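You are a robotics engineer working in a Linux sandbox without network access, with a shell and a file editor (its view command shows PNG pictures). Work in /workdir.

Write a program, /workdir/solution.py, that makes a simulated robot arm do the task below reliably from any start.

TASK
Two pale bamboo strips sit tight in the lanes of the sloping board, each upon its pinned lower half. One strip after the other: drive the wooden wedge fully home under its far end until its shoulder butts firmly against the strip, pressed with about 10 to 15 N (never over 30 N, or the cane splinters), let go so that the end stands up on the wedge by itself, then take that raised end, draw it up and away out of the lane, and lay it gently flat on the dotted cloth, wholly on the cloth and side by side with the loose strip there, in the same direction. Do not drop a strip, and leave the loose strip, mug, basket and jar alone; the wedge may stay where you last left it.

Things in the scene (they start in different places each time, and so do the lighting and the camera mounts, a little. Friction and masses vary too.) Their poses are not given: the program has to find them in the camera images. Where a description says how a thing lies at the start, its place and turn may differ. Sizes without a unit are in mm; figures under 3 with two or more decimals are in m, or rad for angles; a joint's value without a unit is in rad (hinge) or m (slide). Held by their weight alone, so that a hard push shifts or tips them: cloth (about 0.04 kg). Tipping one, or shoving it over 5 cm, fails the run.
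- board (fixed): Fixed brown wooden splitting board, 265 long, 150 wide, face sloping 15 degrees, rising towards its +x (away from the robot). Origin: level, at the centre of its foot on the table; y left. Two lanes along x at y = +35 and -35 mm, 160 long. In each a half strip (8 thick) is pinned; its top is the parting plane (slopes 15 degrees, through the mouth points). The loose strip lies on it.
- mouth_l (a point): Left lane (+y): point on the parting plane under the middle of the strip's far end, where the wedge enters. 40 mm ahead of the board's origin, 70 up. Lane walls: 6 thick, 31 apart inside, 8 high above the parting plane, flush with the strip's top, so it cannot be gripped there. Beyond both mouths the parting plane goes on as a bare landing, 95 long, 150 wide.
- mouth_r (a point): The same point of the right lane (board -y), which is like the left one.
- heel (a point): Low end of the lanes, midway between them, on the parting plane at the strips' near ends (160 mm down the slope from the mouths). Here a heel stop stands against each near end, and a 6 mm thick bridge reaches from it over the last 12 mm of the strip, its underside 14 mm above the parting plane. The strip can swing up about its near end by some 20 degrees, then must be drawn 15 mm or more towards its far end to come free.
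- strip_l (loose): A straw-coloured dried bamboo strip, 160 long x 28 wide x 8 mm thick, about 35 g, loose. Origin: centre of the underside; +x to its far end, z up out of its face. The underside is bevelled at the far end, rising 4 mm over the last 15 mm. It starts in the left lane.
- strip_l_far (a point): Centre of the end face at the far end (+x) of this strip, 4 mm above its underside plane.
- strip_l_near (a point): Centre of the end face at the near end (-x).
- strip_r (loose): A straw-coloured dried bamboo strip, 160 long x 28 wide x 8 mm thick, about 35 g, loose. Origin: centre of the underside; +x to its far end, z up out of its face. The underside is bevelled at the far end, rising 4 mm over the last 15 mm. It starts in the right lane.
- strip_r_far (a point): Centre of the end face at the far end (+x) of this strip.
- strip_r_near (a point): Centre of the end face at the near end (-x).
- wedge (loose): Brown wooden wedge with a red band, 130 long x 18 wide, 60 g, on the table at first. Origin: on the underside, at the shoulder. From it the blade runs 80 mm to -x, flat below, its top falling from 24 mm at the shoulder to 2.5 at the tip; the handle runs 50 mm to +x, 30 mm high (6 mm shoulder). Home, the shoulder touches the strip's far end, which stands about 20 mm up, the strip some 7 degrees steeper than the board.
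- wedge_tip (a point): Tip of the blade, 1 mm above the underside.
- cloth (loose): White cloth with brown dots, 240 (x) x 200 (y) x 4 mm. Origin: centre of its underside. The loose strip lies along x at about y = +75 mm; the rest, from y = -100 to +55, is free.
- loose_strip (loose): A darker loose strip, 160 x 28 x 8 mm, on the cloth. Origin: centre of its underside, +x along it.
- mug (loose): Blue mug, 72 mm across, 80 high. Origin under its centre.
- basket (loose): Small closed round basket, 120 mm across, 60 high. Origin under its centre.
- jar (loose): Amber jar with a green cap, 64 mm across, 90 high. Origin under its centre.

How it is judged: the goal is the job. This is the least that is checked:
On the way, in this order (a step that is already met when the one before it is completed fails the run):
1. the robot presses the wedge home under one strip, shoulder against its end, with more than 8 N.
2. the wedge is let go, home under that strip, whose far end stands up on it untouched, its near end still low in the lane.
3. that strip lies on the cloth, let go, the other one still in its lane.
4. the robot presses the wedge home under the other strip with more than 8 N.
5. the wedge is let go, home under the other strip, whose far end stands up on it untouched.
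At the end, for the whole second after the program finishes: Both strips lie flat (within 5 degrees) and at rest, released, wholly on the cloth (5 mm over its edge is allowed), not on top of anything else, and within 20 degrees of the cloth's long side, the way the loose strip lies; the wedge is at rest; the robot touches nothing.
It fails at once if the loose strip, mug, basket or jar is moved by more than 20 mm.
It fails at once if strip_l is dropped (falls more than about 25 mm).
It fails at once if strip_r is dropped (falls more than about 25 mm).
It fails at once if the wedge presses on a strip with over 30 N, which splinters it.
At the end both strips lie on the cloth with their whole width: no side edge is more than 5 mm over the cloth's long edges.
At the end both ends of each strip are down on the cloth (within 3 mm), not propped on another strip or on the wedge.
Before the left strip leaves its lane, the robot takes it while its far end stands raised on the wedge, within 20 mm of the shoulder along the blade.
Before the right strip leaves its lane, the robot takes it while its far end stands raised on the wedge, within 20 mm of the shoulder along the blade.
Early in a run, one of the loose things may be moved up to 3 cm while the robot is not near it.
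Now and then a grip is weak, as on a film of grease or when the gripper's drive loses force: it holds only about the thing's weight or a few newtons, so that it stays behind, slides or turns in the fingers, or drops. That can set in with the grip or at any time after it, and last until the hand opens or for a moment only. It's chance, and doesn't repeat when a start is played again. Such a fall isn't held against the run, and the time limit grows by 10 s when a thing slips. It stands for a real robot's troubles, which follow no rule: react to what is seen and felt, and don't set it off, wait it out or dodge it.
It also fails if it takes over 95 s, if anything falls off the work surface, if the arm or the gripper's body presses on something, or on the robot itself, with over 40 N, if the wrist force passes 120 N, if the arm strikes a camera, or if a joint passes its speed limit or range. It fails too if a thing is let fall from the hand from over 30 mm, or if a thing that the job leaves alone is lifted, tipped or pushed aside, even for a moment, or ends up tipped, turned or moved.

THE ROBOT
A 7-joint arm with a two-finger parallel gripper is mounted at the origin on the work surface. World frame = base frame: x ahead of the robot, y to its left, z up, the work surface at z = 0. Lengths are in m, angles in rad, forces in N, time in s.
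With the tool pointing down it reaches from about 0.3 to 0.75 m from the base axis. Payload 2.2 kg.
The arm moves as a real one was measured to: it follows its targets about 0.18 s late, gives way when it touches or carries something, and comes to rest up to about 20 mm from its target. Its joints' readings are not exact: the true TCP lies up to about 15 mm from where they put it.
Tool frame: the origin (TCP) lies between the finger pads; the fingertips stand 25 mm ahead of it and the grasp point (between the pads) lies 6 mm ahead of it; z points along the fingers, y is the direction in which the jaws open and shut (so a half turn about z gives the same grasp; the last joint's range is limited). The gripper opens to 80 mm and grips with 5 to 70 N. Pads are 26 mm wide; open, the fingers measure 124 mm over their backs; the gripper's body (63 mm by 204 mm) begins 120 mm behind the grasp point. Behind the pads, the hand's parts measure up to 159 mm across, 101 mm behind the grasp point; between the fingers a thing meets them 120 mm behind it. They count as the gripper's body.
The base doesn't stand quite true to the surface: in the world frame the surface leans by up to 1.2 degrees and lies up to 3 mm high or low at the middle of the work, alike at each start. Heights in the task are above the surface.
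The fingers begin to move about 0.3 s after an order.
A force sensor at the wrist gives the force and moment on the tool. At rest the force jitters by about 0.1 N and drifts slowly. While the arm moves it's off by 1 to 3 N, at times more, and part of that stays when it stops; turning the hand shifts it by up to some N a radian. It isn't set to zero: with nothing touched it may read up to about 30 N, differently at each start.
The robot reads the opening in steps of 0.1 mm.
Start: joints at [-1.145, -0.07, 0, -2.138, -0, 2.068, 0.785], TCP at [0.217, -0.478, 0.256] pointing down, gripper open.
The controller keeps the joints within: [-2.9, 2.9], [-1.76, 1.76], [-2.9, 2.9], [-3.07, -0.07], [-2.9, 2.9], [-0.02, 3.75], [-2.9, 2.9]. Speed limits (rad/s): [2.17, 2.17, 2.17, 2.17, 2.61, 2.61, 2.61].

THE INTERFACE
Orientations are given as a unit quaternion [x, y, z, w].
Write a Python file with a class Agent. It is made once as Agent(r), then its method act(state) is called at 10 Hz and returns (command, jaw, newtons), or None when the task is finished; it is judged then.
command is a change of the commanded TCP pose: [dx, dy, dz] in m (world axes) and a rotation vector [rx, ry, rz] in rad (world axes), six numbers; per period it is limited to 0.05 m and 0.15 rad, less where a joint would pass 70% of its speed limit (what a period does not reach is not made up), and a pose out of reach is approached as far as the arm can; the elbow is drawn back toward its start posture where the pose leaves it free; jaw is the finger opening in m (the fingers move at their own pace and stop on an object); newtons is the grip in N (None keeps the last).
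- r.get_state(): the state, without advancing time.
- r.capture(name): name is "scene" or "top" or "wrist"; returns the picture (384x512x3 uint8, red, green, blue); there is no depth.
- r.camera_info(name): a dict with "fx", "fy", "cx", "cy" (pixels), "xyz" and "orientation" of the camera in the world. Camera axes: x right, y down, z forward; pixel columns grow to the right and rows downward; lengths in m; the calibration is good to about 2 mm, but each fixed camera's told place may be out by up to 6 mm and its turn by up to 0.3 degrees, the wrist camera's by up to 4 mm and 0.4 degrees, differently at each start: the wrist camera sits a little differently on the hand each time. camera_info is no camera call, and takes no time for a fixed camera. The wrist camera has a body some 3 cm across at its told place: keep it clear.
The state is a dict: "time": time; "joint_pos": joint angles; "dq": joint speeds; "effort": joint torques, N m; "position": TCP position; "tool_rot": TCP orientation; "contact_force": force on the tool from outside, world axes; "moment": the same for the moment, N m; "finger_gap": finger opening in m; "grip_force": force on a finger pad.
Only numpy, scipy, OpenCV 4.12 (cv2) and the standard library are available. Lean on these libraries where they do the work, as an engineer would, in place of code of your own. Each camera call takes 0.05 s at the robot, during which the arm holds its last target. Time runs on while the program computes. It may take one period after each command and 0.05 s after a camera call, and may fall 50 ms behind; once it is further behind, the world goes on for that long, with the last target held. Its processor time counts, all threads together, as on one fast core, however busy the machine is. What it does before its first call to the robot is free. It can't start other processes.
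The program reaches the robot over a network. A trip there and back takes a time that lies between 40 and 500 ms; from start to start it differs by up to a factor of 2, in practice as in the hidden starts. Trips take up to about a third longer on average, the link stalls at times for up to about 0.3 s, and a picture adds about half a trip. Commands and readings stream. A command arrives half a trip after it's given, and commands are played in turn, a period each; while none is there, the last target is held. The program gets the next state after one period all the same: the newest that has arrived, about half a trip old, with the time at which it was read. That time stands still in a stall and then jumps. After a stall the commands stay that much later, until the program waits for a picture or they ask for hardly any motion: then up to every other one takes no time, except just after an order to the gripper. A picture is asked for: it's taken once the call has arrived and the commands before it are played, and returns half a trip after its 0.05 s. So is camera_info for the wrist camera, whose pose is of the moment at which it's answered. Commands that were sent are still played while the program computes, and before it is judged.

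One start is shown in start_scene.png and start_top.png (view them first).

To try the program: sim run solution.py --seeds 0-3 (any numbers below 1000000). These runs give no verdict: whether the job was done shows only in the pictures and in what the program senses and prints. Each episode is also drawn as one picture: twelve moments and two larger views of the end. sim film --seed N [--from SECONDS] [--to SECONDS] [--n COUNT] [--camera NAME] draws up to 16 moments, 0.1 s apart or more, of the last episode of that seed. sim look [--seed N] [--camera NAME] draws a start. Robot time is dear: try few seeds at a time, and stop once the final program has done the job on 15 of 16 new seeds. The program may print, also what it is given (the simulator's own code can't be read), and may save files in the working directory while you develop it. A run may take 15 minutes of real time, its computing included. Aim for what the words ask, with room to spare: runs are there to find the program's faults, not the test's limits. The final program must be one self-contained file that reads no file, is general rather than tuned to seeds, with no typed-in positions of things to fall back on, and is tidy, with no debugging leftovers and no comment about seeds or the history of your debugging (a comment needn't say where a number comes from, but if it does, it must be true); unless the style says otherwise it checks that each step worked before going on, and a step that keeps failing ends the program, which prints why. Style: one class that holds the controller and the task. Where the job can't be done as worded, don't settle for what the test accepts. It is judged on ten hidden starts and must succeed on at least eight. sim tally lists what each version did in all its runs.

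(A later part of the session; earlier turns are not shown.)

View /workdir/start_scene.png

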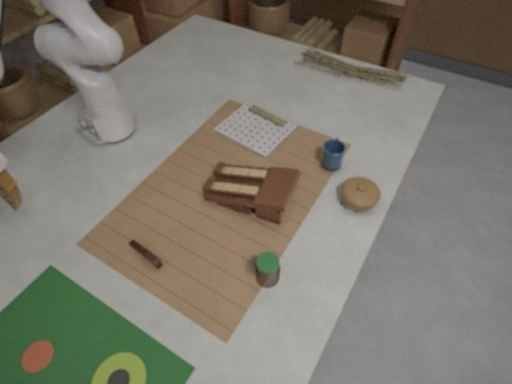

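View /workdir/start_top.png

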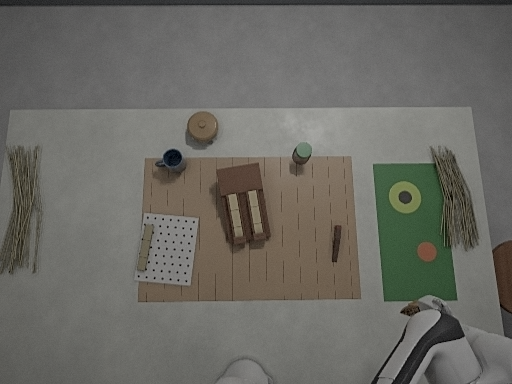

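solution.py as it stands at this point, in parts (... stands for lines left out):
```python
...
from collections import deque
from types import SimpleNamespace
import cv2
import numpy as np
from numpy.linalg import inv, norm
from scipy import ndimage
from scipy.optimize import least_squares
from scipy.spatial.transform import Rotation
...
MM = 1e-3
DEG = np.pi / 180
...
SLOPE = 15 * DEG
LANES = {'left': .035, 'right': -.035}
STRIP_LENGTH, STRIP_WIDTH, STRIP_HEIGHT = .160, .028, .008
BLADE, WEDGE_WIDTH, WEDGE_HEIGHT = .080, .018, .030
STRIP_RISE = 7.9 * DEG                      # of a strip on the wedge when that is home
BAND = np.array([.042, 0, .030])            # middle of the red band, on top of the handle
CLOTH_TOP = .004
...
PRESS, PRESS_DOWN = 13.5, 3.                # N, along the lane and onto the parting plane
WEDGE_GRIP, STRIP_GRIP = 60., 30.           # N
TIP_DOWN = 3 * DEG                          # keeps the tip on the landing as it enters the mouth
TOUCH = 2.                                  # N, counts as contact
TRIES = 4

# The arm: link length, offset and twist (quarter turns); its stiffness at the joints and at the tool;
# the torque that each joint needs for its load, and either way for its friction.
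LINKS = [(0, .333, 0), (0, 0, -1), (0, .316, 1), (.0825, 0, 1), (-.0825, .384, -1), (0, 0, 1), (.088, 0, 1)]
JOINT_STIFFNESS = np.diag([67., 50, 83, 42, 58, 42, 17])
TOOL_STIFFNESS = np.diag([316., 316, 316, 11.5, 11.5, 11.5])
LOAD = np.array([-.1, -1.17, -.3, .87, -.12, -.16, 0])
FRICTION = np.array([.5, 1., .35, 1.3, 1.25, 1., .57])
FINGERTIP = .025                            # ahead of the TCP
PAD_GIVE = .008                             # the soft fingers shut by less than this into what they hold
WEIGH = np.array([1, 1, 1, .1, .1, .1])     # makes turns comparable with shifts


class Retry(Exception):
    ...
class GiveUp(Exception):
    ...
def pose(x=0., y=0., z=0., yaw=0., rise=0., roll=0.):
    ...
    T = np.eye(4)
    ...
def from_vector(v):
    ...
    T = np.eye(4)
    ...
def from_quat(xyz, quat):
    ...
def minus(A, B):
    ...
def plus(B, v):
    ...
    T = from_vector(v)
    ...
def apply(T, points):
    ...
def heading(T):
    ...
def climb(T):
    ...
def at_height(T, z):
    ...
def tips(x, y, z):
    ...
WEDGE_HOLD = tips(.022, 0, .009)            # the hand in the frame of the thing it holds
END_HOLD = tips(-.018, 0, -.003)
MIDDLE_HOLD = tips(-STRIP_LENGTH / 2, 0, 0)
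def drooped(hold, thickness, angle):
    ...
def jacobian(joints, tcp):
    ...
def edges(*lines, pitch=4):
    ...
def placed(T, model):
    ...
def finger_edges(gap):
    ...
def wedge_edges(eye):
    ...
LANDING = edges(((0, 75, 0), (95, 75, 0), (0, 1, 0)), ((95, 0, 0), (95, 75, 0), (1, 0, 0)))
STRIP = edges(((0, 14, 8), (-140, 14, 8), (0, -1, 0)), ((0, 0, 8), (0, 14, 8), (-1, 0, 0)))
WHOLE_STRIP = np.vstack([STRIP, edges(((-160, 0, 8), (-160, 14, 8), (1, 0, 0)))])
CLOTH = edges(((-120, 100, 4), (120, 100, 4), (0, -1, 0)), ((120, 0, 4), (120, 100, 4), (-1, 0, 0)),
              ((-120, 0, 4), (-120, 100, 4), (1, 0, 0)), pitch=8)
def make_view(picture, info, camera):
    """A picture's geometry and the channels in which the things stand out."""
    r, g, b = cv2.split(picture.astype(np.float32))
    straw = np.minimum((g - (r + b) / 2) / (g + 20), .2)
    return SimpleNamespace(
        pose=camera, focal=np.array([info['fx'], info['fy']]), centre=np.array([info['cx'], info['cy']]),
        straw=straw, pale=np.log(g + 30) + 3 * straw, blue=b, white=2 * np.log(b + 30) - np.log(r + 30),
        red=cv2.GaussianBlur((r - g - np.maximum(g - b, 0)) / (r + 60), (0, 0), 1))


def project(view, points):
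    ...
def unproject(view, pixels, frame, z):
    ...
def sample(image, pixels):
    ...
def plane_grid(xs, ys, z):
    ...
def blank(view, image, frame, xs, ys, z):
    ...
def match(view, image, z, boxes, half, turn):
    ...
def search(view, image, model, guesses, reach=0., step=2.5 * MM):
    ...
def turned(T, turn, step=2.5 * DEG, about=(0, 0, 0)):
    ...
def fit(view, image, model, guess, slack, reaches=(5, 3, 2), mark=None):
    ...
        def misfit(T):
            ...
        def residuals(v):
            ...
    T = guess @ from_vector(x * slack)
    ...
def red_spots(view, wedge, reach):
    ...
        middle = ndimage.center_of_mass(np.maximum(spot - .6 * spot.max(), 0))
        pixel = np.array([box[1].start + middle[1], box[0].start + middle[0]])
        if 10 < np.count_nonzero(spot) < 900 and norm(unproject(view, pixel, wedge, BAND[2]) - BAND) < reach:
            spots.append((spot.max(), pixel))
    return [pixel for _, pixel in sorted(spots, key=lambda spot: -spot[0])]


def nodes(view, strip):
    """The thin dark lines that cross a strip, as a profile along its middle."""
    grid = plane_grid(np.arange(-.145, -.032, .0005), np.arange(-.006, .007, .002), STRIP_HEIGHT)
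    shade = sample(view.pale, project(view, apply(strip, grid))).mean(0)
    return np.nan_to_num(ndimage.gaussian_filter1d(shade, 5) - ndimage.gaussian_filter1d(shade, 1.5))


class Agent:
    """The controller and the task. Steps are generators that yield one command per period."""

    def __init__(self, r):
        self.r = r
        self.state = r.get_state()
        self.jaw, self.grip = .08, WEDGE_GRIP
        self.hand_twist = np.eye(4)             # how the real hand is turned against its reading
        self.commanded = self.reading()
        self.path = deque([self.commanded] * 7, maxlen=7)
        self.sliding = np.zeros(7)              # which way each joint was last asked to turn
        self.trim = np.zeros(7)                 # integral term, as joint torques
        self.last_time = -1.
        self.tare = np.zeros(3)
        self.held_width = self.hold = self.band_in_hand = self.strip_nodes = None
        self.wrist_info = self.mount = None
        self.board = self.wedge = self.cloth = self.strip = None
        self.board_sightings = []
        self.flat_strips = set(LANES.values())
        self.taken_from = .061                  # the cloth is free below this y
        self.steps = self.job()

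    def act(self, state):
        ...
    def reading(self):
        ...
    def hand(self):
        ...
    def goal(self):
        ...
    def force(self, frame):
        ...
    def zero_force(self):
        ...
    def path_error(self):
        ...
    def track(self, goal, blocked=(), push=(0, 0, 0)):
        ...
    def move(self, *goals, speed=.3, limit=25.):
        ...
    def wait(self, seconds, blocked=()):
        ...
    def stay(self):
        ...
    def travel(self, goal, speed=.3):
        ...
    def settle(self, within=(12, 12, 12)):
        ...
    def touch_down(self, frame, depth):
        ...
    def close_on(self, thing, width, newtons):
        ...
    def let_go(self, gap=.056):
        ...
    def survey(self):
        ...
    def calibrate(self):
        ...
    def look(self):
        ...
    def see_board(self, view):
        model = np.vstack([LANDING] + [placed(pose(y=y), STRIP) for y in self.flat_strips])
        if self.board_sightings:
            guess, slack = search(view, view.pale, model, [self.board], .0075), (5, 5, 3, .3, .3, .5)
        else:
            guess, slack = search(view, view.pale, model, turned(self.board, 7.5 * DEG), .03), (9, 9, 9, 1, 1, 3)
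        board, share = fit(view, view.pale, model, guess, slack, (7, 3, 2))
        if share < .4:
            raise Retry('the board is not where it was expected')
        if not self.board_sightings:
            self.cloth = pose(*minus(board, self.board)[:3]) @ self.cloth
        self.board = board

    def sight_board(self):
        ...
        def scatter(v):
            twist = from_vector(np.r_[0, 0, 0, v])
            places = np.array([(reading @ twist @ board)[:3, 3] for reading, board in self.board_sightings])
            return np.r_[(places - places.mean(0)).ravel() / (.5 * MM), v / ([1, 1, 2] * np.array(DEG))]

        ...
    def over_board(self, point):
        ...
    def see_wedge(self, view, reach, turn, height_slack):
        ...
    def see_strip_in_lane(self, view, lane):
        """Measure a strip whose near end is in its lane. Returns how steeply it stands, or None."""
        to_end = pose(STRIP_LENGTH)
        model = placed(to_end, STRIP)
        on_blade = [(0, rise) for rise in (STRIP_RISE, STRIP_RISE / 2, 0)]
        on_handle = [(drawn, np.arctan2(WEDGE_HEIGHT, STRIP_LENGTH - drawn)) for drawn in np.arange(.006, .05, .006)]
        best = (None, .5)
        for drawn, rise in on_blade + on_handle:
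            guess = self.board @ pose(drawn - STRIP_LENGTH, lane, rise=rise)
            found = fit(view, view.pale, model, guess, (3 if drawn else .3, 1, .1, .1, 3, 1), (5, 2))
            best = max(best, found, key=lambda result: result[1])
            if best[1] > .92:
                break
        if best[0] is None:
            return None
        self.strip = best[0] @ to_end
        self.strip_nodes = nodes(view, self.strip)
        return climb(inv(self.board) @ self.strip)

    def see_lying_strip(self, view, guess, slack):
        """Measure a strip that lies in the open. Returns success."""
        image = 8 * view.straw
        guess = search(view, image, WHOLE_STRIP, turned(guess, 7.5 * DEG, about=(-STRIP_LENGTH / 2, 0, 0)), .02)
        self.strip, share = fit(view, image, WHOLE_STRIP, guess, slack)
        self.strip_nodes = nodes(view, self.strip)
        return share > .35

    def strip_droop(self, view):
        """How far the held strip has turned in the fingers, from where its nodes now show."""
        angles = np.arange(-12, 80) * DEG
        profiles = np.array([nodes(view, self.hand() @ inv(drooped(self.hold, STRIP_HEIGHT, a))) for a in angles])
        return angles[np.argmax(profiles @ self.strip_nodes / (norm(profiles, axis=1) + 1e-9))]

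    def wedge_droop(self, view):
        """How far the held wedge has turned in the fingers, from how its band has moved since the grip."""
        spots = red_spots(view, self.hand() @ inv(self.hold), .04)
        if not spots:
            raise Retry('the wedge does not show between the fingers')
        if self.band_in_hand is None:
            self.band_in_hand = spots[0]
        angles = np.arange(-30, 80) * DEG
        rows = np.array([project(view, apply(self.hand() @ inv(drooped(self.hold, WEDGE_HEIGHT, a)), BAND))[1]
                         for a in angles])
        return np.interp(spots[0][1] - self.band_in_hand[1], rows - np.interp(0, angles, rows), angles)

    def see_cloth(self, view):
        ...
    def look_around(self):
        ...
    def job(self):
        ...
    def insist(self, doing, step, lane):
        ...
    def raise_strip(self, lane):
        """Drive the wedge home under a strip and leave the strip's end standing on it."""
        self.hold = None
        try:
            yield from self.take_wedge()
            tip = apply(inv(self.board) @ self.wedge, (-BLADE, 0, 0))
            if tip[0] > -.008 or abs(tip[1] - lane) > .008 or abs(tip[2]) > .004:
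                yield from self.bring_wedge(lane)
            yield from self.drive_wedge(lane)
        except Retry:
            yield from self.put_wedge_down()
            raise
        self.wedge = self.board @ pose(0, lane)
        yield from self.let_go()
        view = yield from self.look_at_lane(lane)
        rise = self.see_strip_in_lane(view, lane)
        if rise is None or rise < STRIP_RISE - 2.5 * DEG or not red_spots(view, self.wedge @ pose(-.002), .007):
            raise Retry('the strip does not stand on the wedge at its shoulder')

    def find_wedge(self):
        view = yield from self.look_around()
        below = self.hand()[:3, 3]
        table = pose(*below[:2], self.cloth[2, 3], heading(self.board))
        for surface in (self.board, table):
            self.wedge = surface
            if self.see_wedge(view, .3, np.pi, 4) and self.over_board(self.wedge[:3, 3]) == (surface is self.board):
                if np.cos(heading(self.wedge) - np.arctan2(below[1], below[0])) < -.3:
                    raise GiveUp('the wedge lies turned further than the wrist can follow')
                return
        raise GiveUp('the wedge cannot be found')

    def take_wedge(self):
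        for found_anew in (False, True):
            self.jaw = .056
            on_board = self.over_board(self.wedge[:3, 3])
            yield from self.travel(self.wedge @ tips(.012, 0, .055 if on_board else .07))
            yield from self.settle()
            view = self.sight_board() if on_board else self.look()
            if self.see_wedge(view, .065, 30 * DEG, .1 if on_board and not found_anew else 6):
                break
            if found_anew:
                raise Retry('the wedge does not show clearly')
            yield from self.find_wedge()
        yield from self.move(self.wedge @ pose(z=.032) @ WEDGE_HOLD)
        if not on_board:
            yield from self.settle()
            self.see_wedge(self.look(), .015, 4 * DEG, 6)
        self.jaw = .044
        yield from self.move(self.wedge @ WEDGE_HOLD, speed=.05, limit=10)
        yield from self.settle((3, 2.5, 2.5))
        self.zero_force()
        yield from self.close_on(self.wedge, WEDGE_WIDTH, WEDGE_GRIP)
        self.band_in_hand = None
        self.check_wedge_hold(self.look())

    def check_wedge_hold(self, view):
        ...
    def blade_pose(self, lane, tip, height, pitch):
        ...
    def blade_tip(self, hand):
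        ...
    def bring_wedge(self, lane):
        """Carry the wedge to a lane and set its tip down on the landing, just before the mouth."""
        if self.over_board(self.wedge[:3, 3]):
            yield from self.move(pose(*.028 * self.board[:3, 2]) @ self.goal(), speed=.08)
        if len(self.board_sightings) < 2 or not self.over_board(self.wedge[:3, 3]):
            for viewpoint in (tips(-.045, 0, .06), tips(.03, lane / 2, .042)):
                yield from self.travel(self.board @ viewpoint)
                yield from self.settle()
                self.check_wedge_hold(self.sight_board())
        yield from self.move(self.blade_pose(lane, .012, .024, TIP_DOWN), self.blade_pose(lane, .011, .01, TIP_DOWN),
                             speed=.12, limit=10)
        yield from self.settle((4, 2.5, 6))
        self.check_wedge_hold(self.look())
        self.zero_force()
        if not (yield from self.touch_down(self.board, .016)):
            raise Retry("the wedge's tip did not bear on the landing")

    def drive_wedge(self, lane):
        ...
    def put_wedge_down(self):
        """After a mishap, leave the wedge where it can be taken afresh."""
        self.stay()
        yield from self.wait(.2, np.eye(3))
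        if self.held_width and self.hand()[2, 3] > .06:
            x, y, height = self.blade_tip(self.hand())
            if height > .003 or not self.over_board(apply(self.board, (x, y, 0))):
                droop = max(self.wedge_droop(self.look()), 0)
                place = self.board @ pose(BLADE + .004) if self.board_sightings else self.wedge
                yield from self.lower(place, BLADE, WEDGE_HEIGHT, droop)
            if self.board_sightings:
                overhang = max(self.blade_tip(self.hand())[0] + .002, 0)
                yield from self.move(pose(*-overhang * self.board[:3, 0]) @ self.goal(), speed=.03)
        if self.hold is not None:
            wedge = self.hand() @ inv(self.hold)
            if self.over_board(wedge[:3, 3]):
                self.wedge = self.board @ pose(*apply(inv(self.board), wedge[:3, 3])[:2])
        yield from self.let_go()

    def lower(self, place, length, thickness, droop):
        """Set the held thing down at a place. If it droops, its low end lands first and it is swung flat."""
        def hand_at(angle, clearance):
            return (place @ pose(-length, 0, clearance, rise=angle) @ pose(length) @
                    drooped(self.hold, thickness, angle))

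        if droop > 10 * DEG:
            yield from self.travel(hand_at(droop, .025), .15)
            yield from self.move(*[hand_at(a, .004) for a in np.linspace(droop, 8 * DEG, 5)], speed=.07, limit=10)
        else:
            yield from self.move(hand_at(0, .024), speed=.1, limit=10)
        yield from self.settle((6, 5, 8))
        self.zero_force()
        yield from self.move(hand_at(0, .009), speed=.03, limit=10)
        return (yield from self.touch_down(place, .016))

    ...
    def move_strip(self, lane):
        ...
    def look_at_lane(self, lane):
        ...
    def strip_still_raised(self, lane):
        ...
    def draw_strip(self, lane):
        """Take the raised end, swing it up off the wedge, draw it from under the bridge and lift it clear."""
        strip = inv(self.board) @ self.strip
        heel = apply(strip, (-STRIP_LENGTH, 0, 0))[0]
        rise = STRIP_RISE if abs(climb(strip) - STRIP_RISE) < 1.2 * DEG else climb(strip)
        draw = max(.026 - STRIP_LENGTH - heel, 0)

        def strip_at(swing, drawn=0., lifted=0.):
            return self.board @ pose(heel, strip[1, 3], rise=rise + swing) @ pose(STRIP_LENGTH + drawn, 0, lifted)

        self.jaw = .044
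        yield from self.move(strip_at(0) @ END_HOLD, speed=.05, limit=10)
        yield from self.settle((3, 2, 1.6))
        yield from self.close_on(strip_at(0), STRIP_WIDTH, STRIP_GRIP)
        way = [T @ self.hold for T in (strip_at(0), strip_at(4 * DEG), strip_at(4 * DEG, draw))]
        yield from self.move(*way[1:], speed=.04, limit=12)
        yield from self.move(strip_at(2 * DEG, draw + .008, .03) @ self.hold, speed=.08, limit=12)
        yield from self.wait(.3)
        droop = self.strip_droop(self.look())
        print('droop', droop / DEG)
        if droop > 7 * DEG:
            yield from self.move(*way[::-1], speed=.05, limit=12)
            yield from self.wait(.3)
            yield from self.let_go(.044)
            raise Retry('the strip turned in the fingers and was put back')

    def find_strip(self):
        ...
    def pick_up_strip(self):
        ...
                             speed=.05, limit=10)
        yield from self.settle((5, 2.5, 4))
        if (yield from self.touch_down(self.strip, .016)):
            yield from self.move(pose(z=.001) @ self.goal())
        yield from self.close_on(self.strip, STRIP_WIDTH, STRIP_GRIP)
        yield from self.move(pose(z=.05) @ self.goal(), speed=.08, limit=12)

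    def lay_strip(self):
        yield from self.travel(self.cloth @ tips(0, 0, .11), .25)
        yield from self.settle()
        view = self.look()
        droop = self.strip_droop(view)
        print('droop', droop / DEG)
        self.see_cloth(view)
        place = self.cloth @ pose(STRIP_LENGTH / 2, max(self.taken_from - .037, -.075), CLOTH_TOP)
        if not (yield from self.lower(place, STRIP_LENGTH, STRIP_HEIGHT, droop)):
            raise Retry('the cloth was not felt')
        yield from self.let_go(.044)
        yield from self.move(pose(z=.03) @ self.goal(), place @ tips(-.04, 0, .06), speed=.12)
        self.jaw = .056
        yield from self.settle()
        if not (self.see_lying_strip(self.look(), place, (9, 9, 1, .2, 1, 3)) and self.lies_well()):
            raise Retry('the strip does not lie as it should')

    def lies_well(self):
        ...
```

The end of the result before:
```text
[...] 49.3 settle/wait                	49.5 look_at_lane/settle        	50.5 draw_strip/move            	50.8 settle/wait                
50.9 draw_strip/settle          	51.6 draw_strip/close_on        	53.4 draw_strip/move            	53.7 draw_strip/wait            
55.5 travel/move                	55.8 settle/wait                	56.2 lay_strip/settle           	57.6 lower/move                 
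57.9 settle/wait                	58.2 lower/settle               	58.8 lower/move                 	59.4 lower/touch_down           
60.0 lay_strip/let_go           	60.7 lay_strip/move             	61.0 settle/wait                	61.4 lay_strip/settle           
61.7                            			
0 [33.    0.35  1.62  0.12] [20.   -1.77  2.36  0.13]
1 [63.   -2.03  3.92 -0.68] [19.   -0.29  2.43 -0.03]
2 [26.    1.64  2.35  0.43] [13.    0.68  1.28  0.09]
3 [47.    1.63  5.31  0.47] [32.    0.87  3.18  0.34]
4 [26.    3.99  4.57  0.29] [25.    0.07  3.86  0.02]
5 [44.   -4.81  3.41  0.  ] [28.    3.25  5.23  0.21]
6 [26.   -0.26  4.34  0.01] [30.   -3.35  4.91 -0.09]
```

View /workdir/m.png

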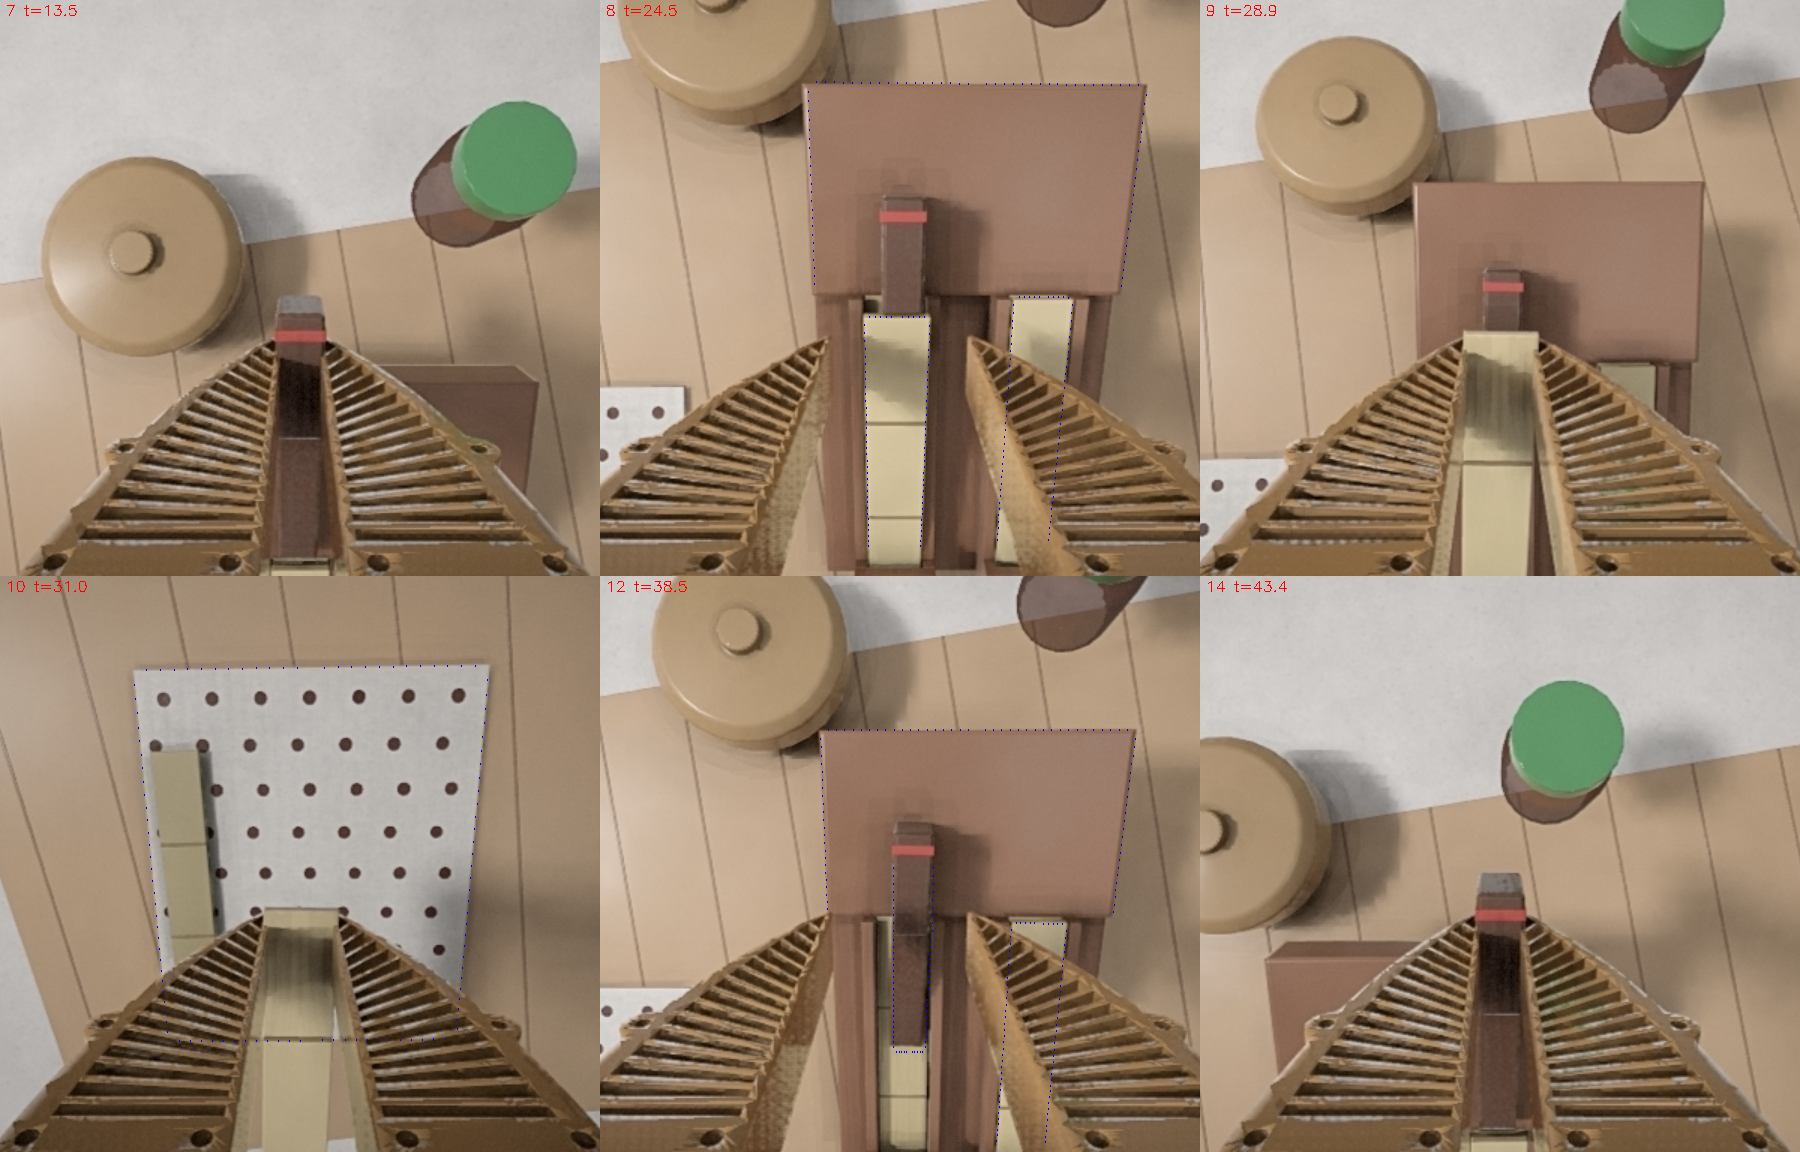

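```bash
cd /workdir; cat > b7.py <<'E'
import pickle,glob,sys
from solution import *
np.set_printoptions(precision=1,suppress=True,linewidth=200)
o=[]
for f in sys.argv[1:]:
    D=pickle.load(open(f'd/r_{f}.pkl','rb'));L=D['log'];print(f,minus(L[-1]['tw'],np.eye(4))[3:]/DEG,D['fits'][0][4][:3,3]*1e3)
    for a,b in zip(L,L[1:]):
        if a['n'][-1:]==['drive_wedge'] and b['n']!=a['n']: print(' home %.1f'%a['st']['time'],apply(inv(a['board'])@a['hand'],[0,0,.025])*1e3,minus(a['tw'],np.eye(4))[3:]/DEG)
    for k,n,px,q,T,G in D['fits']:
        p,i,c,st,h=D['pics'][k]
        if n=='see_board':
            B=from_quat(st['position'],st['tool_rot'])@L[-1]['tw']@inv(h)@T;v=make_view(p,i,c);sp=red_spots(v,T,.08)
            print('  %.1f'%st['time'],B[:3,3]*1e3,Rotation.from_matrix(B[:3,:3]).as_euler('ZYX')/DEG,'%.2f'%q,(unproject(v,sp[0],T,.03)-BAND)*1e3 if sp and st['finger_gap']>.03 else '')
E
python3 b7.py 366466 335204 942028 157212 029466; python3 show.py 366466 p 8 9 10 15 16 17
```

View /workdir/m.png

```text
366466 [-0.9  0.1  2.3] [-2.1  2.6  1.1]
 home 22.0 [18.5 34.2  6.4] [-0.3 -0.4  2. ]
 home 49.5 [ 19.3 -34.4   6.2] [-1.7  0.3  2. ]
  10.4 [ 610.7 -123.9   77.1] [ -9.5 -14.6  -1.4] 0.85 
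  11.9 [ 610.4 -123.5   76.5] [ -9.3 -14.8  -1.5] 0.76 
  24.5 [ 611.6 -123.4   74.6] [ -9.8 -14.8  -1.6] 0.79 [-3.3 32.5  0. ]
  38.5 [ 610.4 -123.4   76.4] [ -9.6 -14.9  -1.6] 0.87 [ 0.4 29.8  0. ]
  51.9 [ 610.4 -123.6   75.5] [ -9.6 -14.9  -1.6] 0.83 [ -1.6 -36.    0. ]
335204 [ 0.3 -0.8  2. ] [ 1.   2.2 -0.4]
 home 19.9 [19.7 34.   9. ] [-0.1 -0.5  1.3]
 home 47.5 [ 18.1 -36.3   6.5] [ 0.  -0.7  1.3]
  10.4 [ 599.5 -161.2   75.8] [  2.4 -13.8  -1.2] 0.99 
  11.9 [ 599.7 -160.2   76. ] [  2.3 -13.9  -1.3] 0.81 
  22.4 [ 600.2 -159.3   75.8] [  2.3 -13.9  -1.2] 0.91 [-1.8 31.7  0. ]
  36.7 [ 600.3 -158.5   75.8] [  2.4 -14.   -1.3] 0.98 [ 1.  31.7  0. ]
  49.8 [ 598.6 -160.7   75.4] [  2.3 -14.1  -1.2] 0.99 [ -1.  -36.4   0. ]
942028 [ 0.7 -0.8  2.9] [1.6 2.  3.9]
 home 22.2 [20.  35.4  7.1] [-0.3 -0.6  2.8]
 home 78.6 [ 21.2 -34.8   7.7] [ 0.3 -0.7  2.8]
  10.4 [ 692.3 -117.2   75.8] [-10.  -14.5   0.8] 1.00 
  12.2 [ 691.6 -117.5   75.5] [ -9.9 -14.5   0.7] 0.73 
  24.4 [ 691.8 -116.    75.2] [ -9.9 -14.5   0.6] 0.95 [-1.5 32.7  0. ]
  34.1 [ 691.8 -115.3   75.1] [ -9.9 -14.4   0.6] 0.95 [ 0.9 32.4  0. ]
  40.7 [ 691.9 -115.5   75.2] [ -9.9 -14.4   0.5] 0.96 [ 1.  32.4  0. ]
  50.0 [ 691.9 -115.9   75.2] [ -9.9 -14.5   0.5] 0.96 [ 0.6 31.7  0. ]
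  65.1 [ 691.6 -116.4   75.2] [ -9.9 -14.6   0.4] 0.97 [ 1.8 31.2  0. ]
  81.1 [ 691.6 -117.2   74.8] [ -9.8 -14.6   0.4] 1.00 [ -1.3 -34.3   0. ]
157212 [ 0.  -1.1  2.5] [3.4 3.1 2.5]
 home 20.9 [16.8 35.9  4.6] [-0.4 -0.8  2.4]
 home 56.8 [ 20.4 -36.1   6. ] [-0.5 -0.9  2.4]
  9.0 [693.9 -47.6  76.6] [ -5.  -14.4  -0.5] 1.00 
  10.6 [693.1 -48.   76.4] [ -5.1 -14.4  -0.5] 0.79 
  23.2 [693.2 -47.   75.8] [ -5.1 -14.5  -0.6] 0.88 [-1.4 32.3  0. ]
  37.9 [693.2 -47.3  75.9] [ -5.1 -14.6  -0.6] 0.96 [ 1.  31.7  0. ]
  43.1 [693.1 -47.7  75.8] [ -5.1 -14.6  -0.7] 0.98 [-0.1 31.5  0. ]
  59.3 [692.9 -48.4  75.5] [ -5.1 -14.6  -0.7] 0.98 [ -0.9 -37.    0. ]
029466 [ 0.4 -0.7  2.7] [-1.1 -0.9  0.3]
 home 18.0 [19.5 34.6  5.2] [-0.1 -0.5  2.6]
 home 44.8 [ 20.5 -35.9   6. ] [-0.2 -0.6  2.5]
  7.9 [650.4   6.6  76.9] [ 10.2 -14.6   0.2] 0.91 
  9.4 [650.5   6.4  76.8] [ 10.1 -14.6   0.2] 0.75 
  20.1 [650.3   7.1  76.5] [ 10.2 -14.6   0.2] 0.89 [-1.5 32.8  0. ]
  33.8 [650.3   7.4  76.5] [ 10.1 -14.7   0.2] 0.98 [ 1.2 32.1  0. ]
  46.9 [650.2   5.4  76.1] [ 10.1 -14.8   0.2] 0.90 [ -1.3 -35.6   0. ]
8 24.5 see_board 0.79 [ 611.6 -122.5   74.0] [ -9.4 -14.3  -1.0]
8 24.5 see_strip_in_lane 0.96 [465.2 -65.1  32.8] [ -9.0 -23.8  -2.8]
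10 31.0 see_cloth 0.94 [ 480.0  164.8    7.7] [-8.6 -0.9 -0.4]
15 51.9 see_board 0.83 [ 610.3 -124.4   75.1] [ -9.2 -15.1  -2.5]
15 51.9 see_strip_in_lane 0.95 [ 451.8 -133.2   35.3] [ -9.3 -21.8  -1.7]
17 58.7 see_cloth 0.94 [ 480.7  167.6    7.5] [-9.0 -0.9 -0.6]
```

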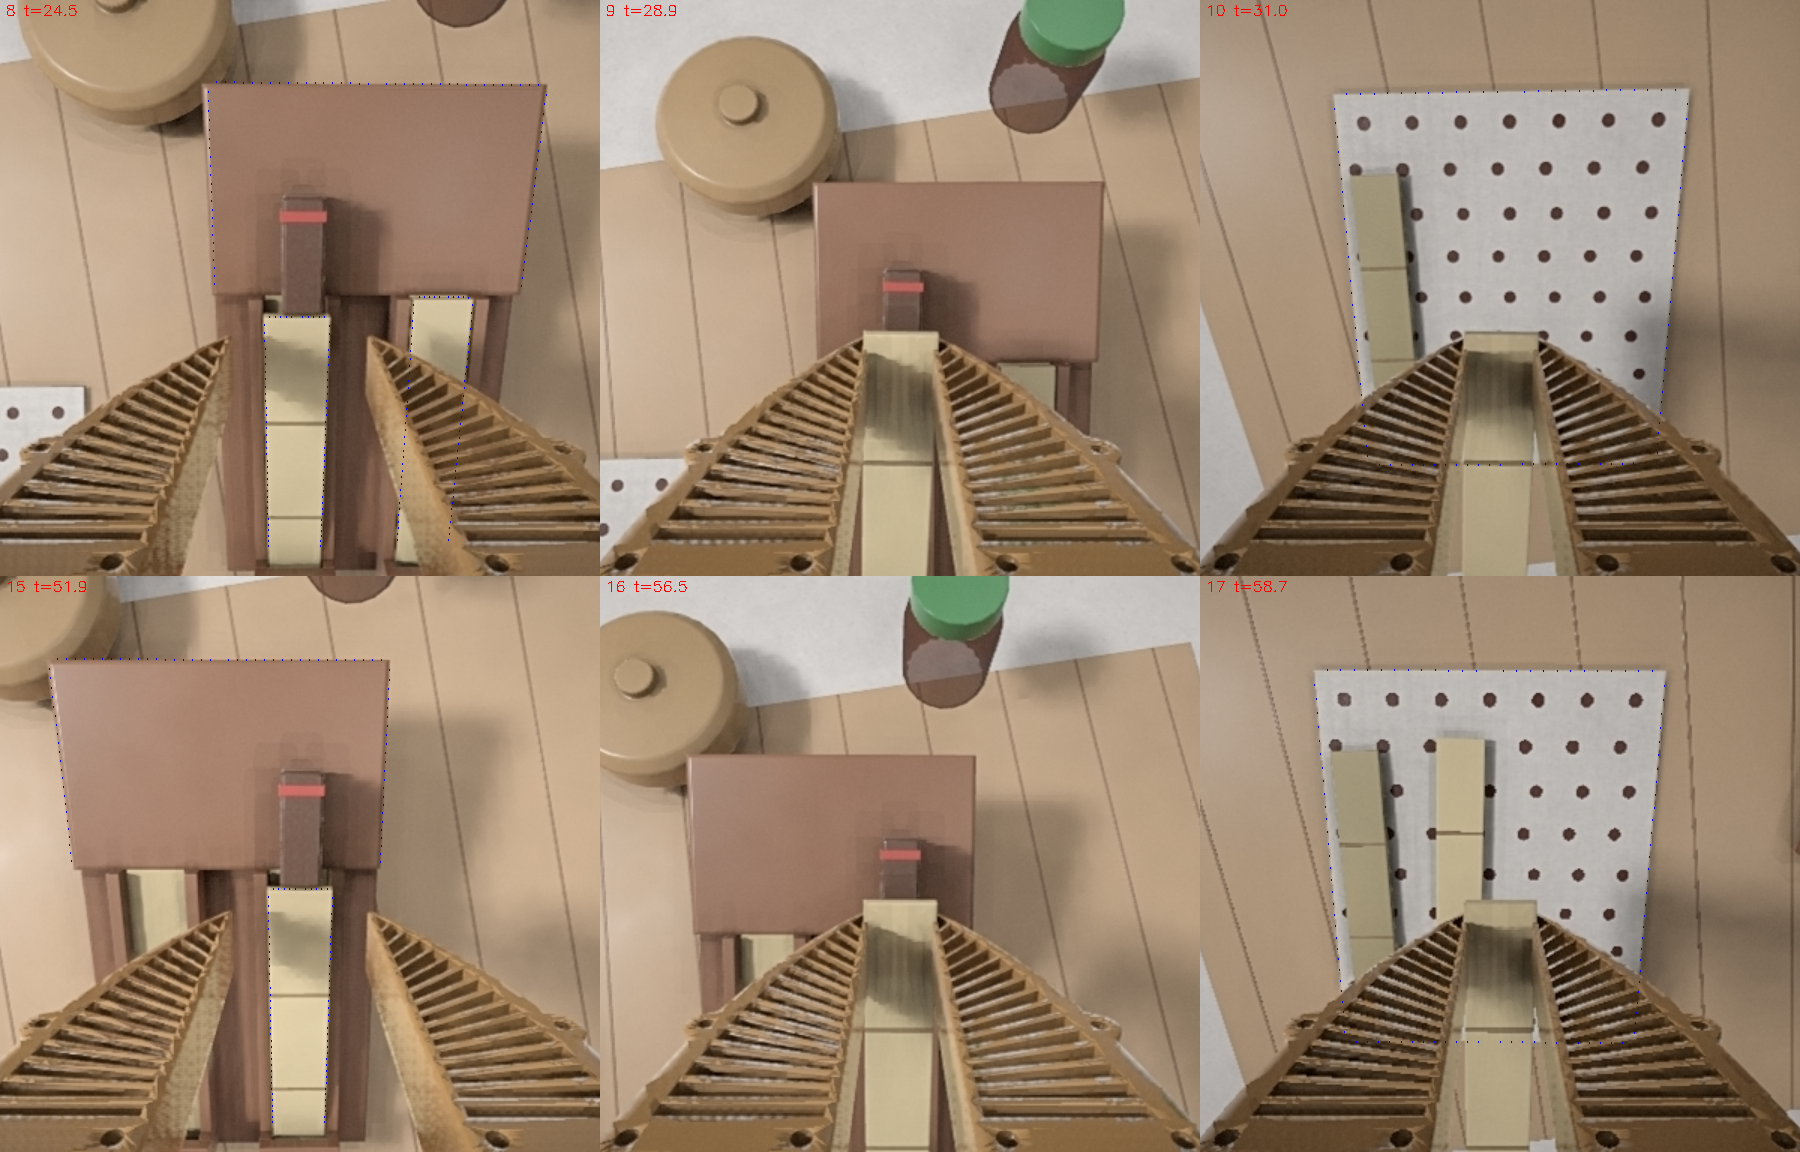

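```bash
cd /workdir; python3 - <<'E'
s=open('solution.py').read()
a=s.index("def nodes(");b=s.index("class Agent:")
s=s[:a]+'''def dark_lines(shade):
    """How much each place in a profile of shades is darker than those next to it."""
    return np.nan_to_num(ndimage.gaussian_filter1d(shade, 3) - ndimage.gaussian_filter1d(shade, 1))


def find_nodes(view, strip):
    """Points along the middle of a strip, and how strongly a node crosses it at each."""
    grid = plane_grid(np.arange(-.032, -.135, -.0007), np.arange(-.006, .007, .002), STRIP_HEIGHT)
    return grid.mean(0), dark_lines(sample(view.shade, project(view, apply(strip, grid))).mean(0))


'''+s[b:]
s=s.replace("= nodes(view, self.strip)","= find_nodes(view, self.strip)")
s=s.replace("        straw=straw, pale=np.log(g + 30) + 3 * straw, blue=b,","        shade=np.log(g + 30), straw=straw, pale=np.log(g + 30) + 3 * straw,\n        blue=b,")
a=s.index("        angles = np.arange(-12, 80) * DEG");b=s.index("    def wedge_droop(")
s=s[:a]+'''        points, nodes = self.strip_nodes
        column, top = project(view, apply(self.hand(), (-.01, 0, .014))).astype(int)
        seen = dark_lines(view.shade[top:, column - 8:column + 9].mean(1))
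        best = (0., 0.)
        for angle in np.arange(-12, 80) * DEG:
            rows = project(view, apply(self.hand() @ inv(drooped(self.hold, STRIP_HEIGHT, angle)), points))[:, 1]
            expected = np.interp(top + np.arange(len(seen)), rows, nodes, left=0, right=0)
            best = max(best, (expected @ seen / (norm(expected) + 1e-9) * (1 - .2 * abs(angle)), angle))
        return best[1]

'''+s[b:]
open('solution.py','w').write(s)
E
cat > b8.py <<'E'
import pickle,glob,sys
from solution import *
np.set_printoptions(precision=1,suppress=True,linewidth=200)
for f in sys.argv[1:]:
    D=pickle.load(open(f'd/r_{f}.pkl','rb'));L=D['log'];print(f)
    p,i,c,st,h=D['pics'][5];v=make_view(p,i,c);W=h@inv(WEDGE_HOLD);print(' inhand',(unproject(v,red_spots(v,W,.04)[0],W,.03)-BAND)*1e3)
    for w in(3,6,10):
        o=[];fs=[x for x in D['fits'] if x[1]=='see_board']
        for j,(k,n,px,q,T,G) in enumerate(fs):
            p,i,c,st,h=D['pics'][k];v=make_view(p,i,c);im=v.shade+w*v.straw
            for side in(1,-1):
                cs=[(x,side*(st['finger_gap']/2+y),z) for x in(-.0135,.014) for y,z in((0,.026),(.005,.026),(0,-.1),(.056,-.1))]
                cv2.fillConvexPoly(im,cv2.convexHull(project(v,apply(h,cs)).round().astype(np.int32)),np.nan)
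            ys=[-.035,.035][:(len(px)-len(LANDING))//len(STRIP)]
            T,q=fit(v,im,np.vstack([LANDING]+[placed(pose(y=y),STRIP) for y in ys]),G,(5,5,3,.3,.3,.5) if j else (9,9,9,1,1,3),(7,3,2))
            o.append(np.r_[(from_quat(st['position'],st['tool_rot'])@L[-1]['tw']@inv(h)@T)[:3,3]*1e3,q*100])
        o=np.array(o);print('  ',w,o[:,2],o[:,1],o[:,3].round())
    for k,n,px,q,T,G in D['fits']:
        if n=='see_strip_in_lane' and q>.9 and k+1<len(D['pics']):
            A=Agent.__new__(Agent);A.strip_nodes=find_nodes(make_view(*D['pics'][k][:3]),T);A.hold=END_HOLD;A.hand=lambda:D['pics'][k+1][4]
            print('   droop %.0f'%(A.strip_droop(make_view(*D['pics'][k+1][:3]))/DEG),end='')
    print()
E
python3 b8.py 366466 335204 942028 157212
```

```text
366466
 inhand [-1.1  0.   0. ]
   3 [77.1 76.5 74.6 76.4 75.5] [-123.9 -123.5 -123.4 -123.4 -123.6] [85. 76. 79. 87. 83.]
   6 [77.1 76.5 74.7 76.3 75.4] [-123.9 -123.5 -123.4 -123.5 -123.5] [85. 80. 83. 88. 83.]
   10 [77.2 76.4 74.8 76.3 75.5] [-124.  -123.6 -123.4 -123.4 -123.5] [85. 84. 81. 87. 83.]
   droop 79   droop 79
335204
 inhand [-0.8  0.1  0. ]
   3 [75.8 76.  75.8 75.8 75.4] [-161.2 -160.2 -159.3 -158.5 -160.7] [99. 81. 91. 98. 99.]
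   6 [75.9 75.9 75.8 75.8 75.3] [-161.2 -160.2 -159.3 -158.5 -160.7] [99. 83. 91. 97. 99.]
   10 [76.  75.9 75.7 75.7 75.2] [-161.2 -160.2 -159.2 -158.5 -160.7] [99. 83. 91. 95. 99.]
   droop 79   droop 79   droop 79   droop 79
942028
 inhand [-1.8  1.5  0. ]
   3 [75.8 75.5 75.2 75.1 75.2 75.2 75.2 74.8] [-117.2 -117.5 -116.  -115.3 -115.5 -115.9 -116.4 -117.2] [100.  73.  95.  95.  96.  96.  97. 100.]
   6 [75.8 75.4 75.1 75.  75.1 75.1 75.2 74.8] [-117.2 -117.5 -116.1 -115.3 -115.5 -115.9 -116.4 -117.2] [100.  74.  96.  96.  95.  96.  97. 100.]
   10 [75.9 75.4 75.1 75.  75.1 75.1 75.1 74.7] [-117.2 -117.5 -116.1 -115.3 -115.5 -115.9 -116.4 -117.2] [100.  77.  93.  92.  88.  90.  98. 100.]
   droop 79   droop 79   droop 79   droop 79   droop 79   droop 79   droop 79
157212
 inhand [0.7 0.4 0. ]
   3 [76.6 76.4 75.8 75.9 75.8 75.5] [-47.6 -48.  -47.  -47.3 -47.7 -48.4] [100.  79.  88.  96.  98.  98.]
   6 [76.6 76.4 75.8 75.8 75.7 75.5] [-47.6 -48.  -46.9 -47.3 -47.7 -48.4] [100.  81.  89.  95.  99.  98.]
   10 [76.7 76.3 75.8 75.8 75.7 75.4] [-47.7 -48.  -46.9 -47.3 -47.7 -48.3] [99. 82. 88. 94. 99. 98.]
   droop 79   droop 79
```

```bash
cd /workdir; sed -i 's/\[:3\]),T);A.hold/[:3]),T@pose(.16));A.hold/; s/for w in(3,6,10)/for w in()/' b8.py; python3 b8.py 366466 335204 942028 157212
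python3 - <<'E'
s=open('solution.py').read()
def rep(a,b):
    global s
    assert a in s,a
    s=s.replace(a,b)
rep("best = (0., 0.)\n        for angle","best = (1e-6, 0.)\n        for angle")
rep("[-.1, -1.17, -.3, .87, -.12, -.16, 0]","[-.05, -1.4, -.15, 1.05, -.03, -.1, 0]")
rep("[.5, 1., .35, 1.3, 1.25, 1., .57]","[.5, .85, .4, 1.3, 1.3, .9, .6]")
rep("(5, 5, 3, .3, .3, .5)","(5, 5, .3, .2, .2, .5)")
rep("v / ([1, 1, 2] * np.array(DEG))","v / DEG / (.4, 1, 3)")
rep("tips(.03, lane / 2, .042)","tips(.035, lane, .042)")
rep("self.cloth @ tips(0, 0, .11), .25)","self.cloth @ tips(.03, self.free_place(), .15), .25)")
rep("max(self.taken_from - .037, -.075), CLOTH_TOP)","self.free_place(), CLOTH_TOP)")
rep("    def lay_strip(self):\n",'''    def free_place(self):
        """The cloth's y at which a strip lies beside those already there, with room for a finger."""
        return max(self.taken_from - .037, -.075)

    def lay_strip(self):
        """Carry the strip high enough to clear the cloth's edge even if it comes to hang, and lay it down."""
''')
rep("""hand_at(0, .024), speed=.1, limit=10)""","""hand_at(0, .026), speed=.11, limit=10)""")
rep("self.touch_down(place, .016)","self.touch_down(place, .02)")
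rep(".1 if on_board and not found_anew else 6)",".1 if self.wedge_home else 6)")
rep("        self.wedge = self.board @ pose(0, lane)\n","        self.wedge, self.wedge_home = self.board @ pose(0, lane), True\n")
rep("        self.board_sightings = []\n","        self.wedge_home = False                 # whether it was last left flat in a lane\n        self.board_sightings = []\n")
rep("        below = self.hand()[:3, 3]\n","        below, self.wedge_home = self.hand()[:3, 3], False\n")
rep("""            if self.over_board(wedge[:3, 3]):
                self.wedge = self.board @ pose(*apply(inv(self.board), wedge[:3, 3])[:2])
""","""            self.wedge_home = False
            if self.over_board(wedge[:3, 3]):
                self.wedge = self.board @ pose(*apply(inv(self.board), wedge[:3, 3])[:2])
            else:
                self.wedge = pose(*wedge[:2, 3], self.cloth[2, 3], heading(wedge))
""")
rep("""pose(heel, strip[1, 3], rise=rise + swing)""","""pose(heel, side, 0, heading(strip), rise + swing)""")
rep("heel = apply(strip, (-STRIP_LENGTH, 0, 0))[0]","heel, side, _ = apply(strip, (-STRIP_LENGTH, 0, 0))")
rep("if droop > 7 * DEG:","if droop > 9 * DEG:")
open('solution.py','w').write(s)
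E
cat > inj.py <<'E'

_B2=Agent
class Agent(_B2):
    cnt=None
    def act(s,st):
        c=super().act(st)
        if s.cnt is None: s.cnt=[0]*len(INJ)
        if c is None: return c
        for k,(name,n) in enumerate(INJ):
            if name in _D['log'][-1]['n'] or s.cnt[k]>=n: s.cnt[k]+=1
            if n<=s.cnt[k]<n+3:
                if s.cnt[k]==n: print('INJECT',name,st['time'])
                return c[0],(.022 if 'wedge' in name else .032),c[2]
        return c
E
cat > goi.sh <<'E'
(cat solution.py devtail.py inj.py; echo "INJ=$2") > devi.py; sim run devi.py --seeds $1
E
sh goi.sh 6 "[('bring_wedge',6),('lay_strip',8)]"; sh goi.sh 7 "[('bring_wedge',22),('lay_strip',1)]"
```

```text
366466
 inhand [-1.1  0.   0. ]
   droop -4   droop 4
335204
 inhand [-0.8  0.1  0. ]
   droop 4   droop 0   droop 0   droop 0
942028
 inhand [-1.8  1.5  0. ]
   droop 4   droop 7   droop 7   droop 7   droop -5   droop -1   droop 0
157212
 inhand [0.7 0.4 0. ]
   droop 1   droop 5
seed 6: ran (31.15 s, 0.26 s of it while the program computed)
  peaks (forces smoothed over 0.04 s; joint_speed as a share of its limit): {'wrist_N': 6.52, 'joint_speed': 0.4}
  printed:
    wd 0.0 INJECT bring_wedge 7.5
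    9 s, raising the left strip: it slipped out of the fingers
    15 s, raising the left strip: the wedge does not show clearly
    23 s, raising the left strip: the fingers shut to 7 mm, not 18
    30 s, raising the left strip: the fingers shut to 2 mm, not 18
    Stopped: raising the left strip failed 4 times
    d/r_188048.pkl twist [0. 0. 0.]
seed 6 drawn, picture: /workdir/pics/film_14_6.png
1 run
seed 7: ran (14.66 s, 0.21 s of it while the program computed)
  peaks (forces smoothed over 0.04 s; joint_speed as a share of its limit): {'wrist_N': 2.68, 'joint_speed': 0.44}
  printed:
    wd 0.0 wd -0.1 INJECT bring_wedge 8.625
    11 s, raising the left strip: it slipped out of the fingers
    Stopped: the wedge cannot be found
    d/r_742250.pkl twist [-0.  -0.1  2. ]
seed 7 drawn, picture: /workdir/pics/film_15_7.png
1 run
```

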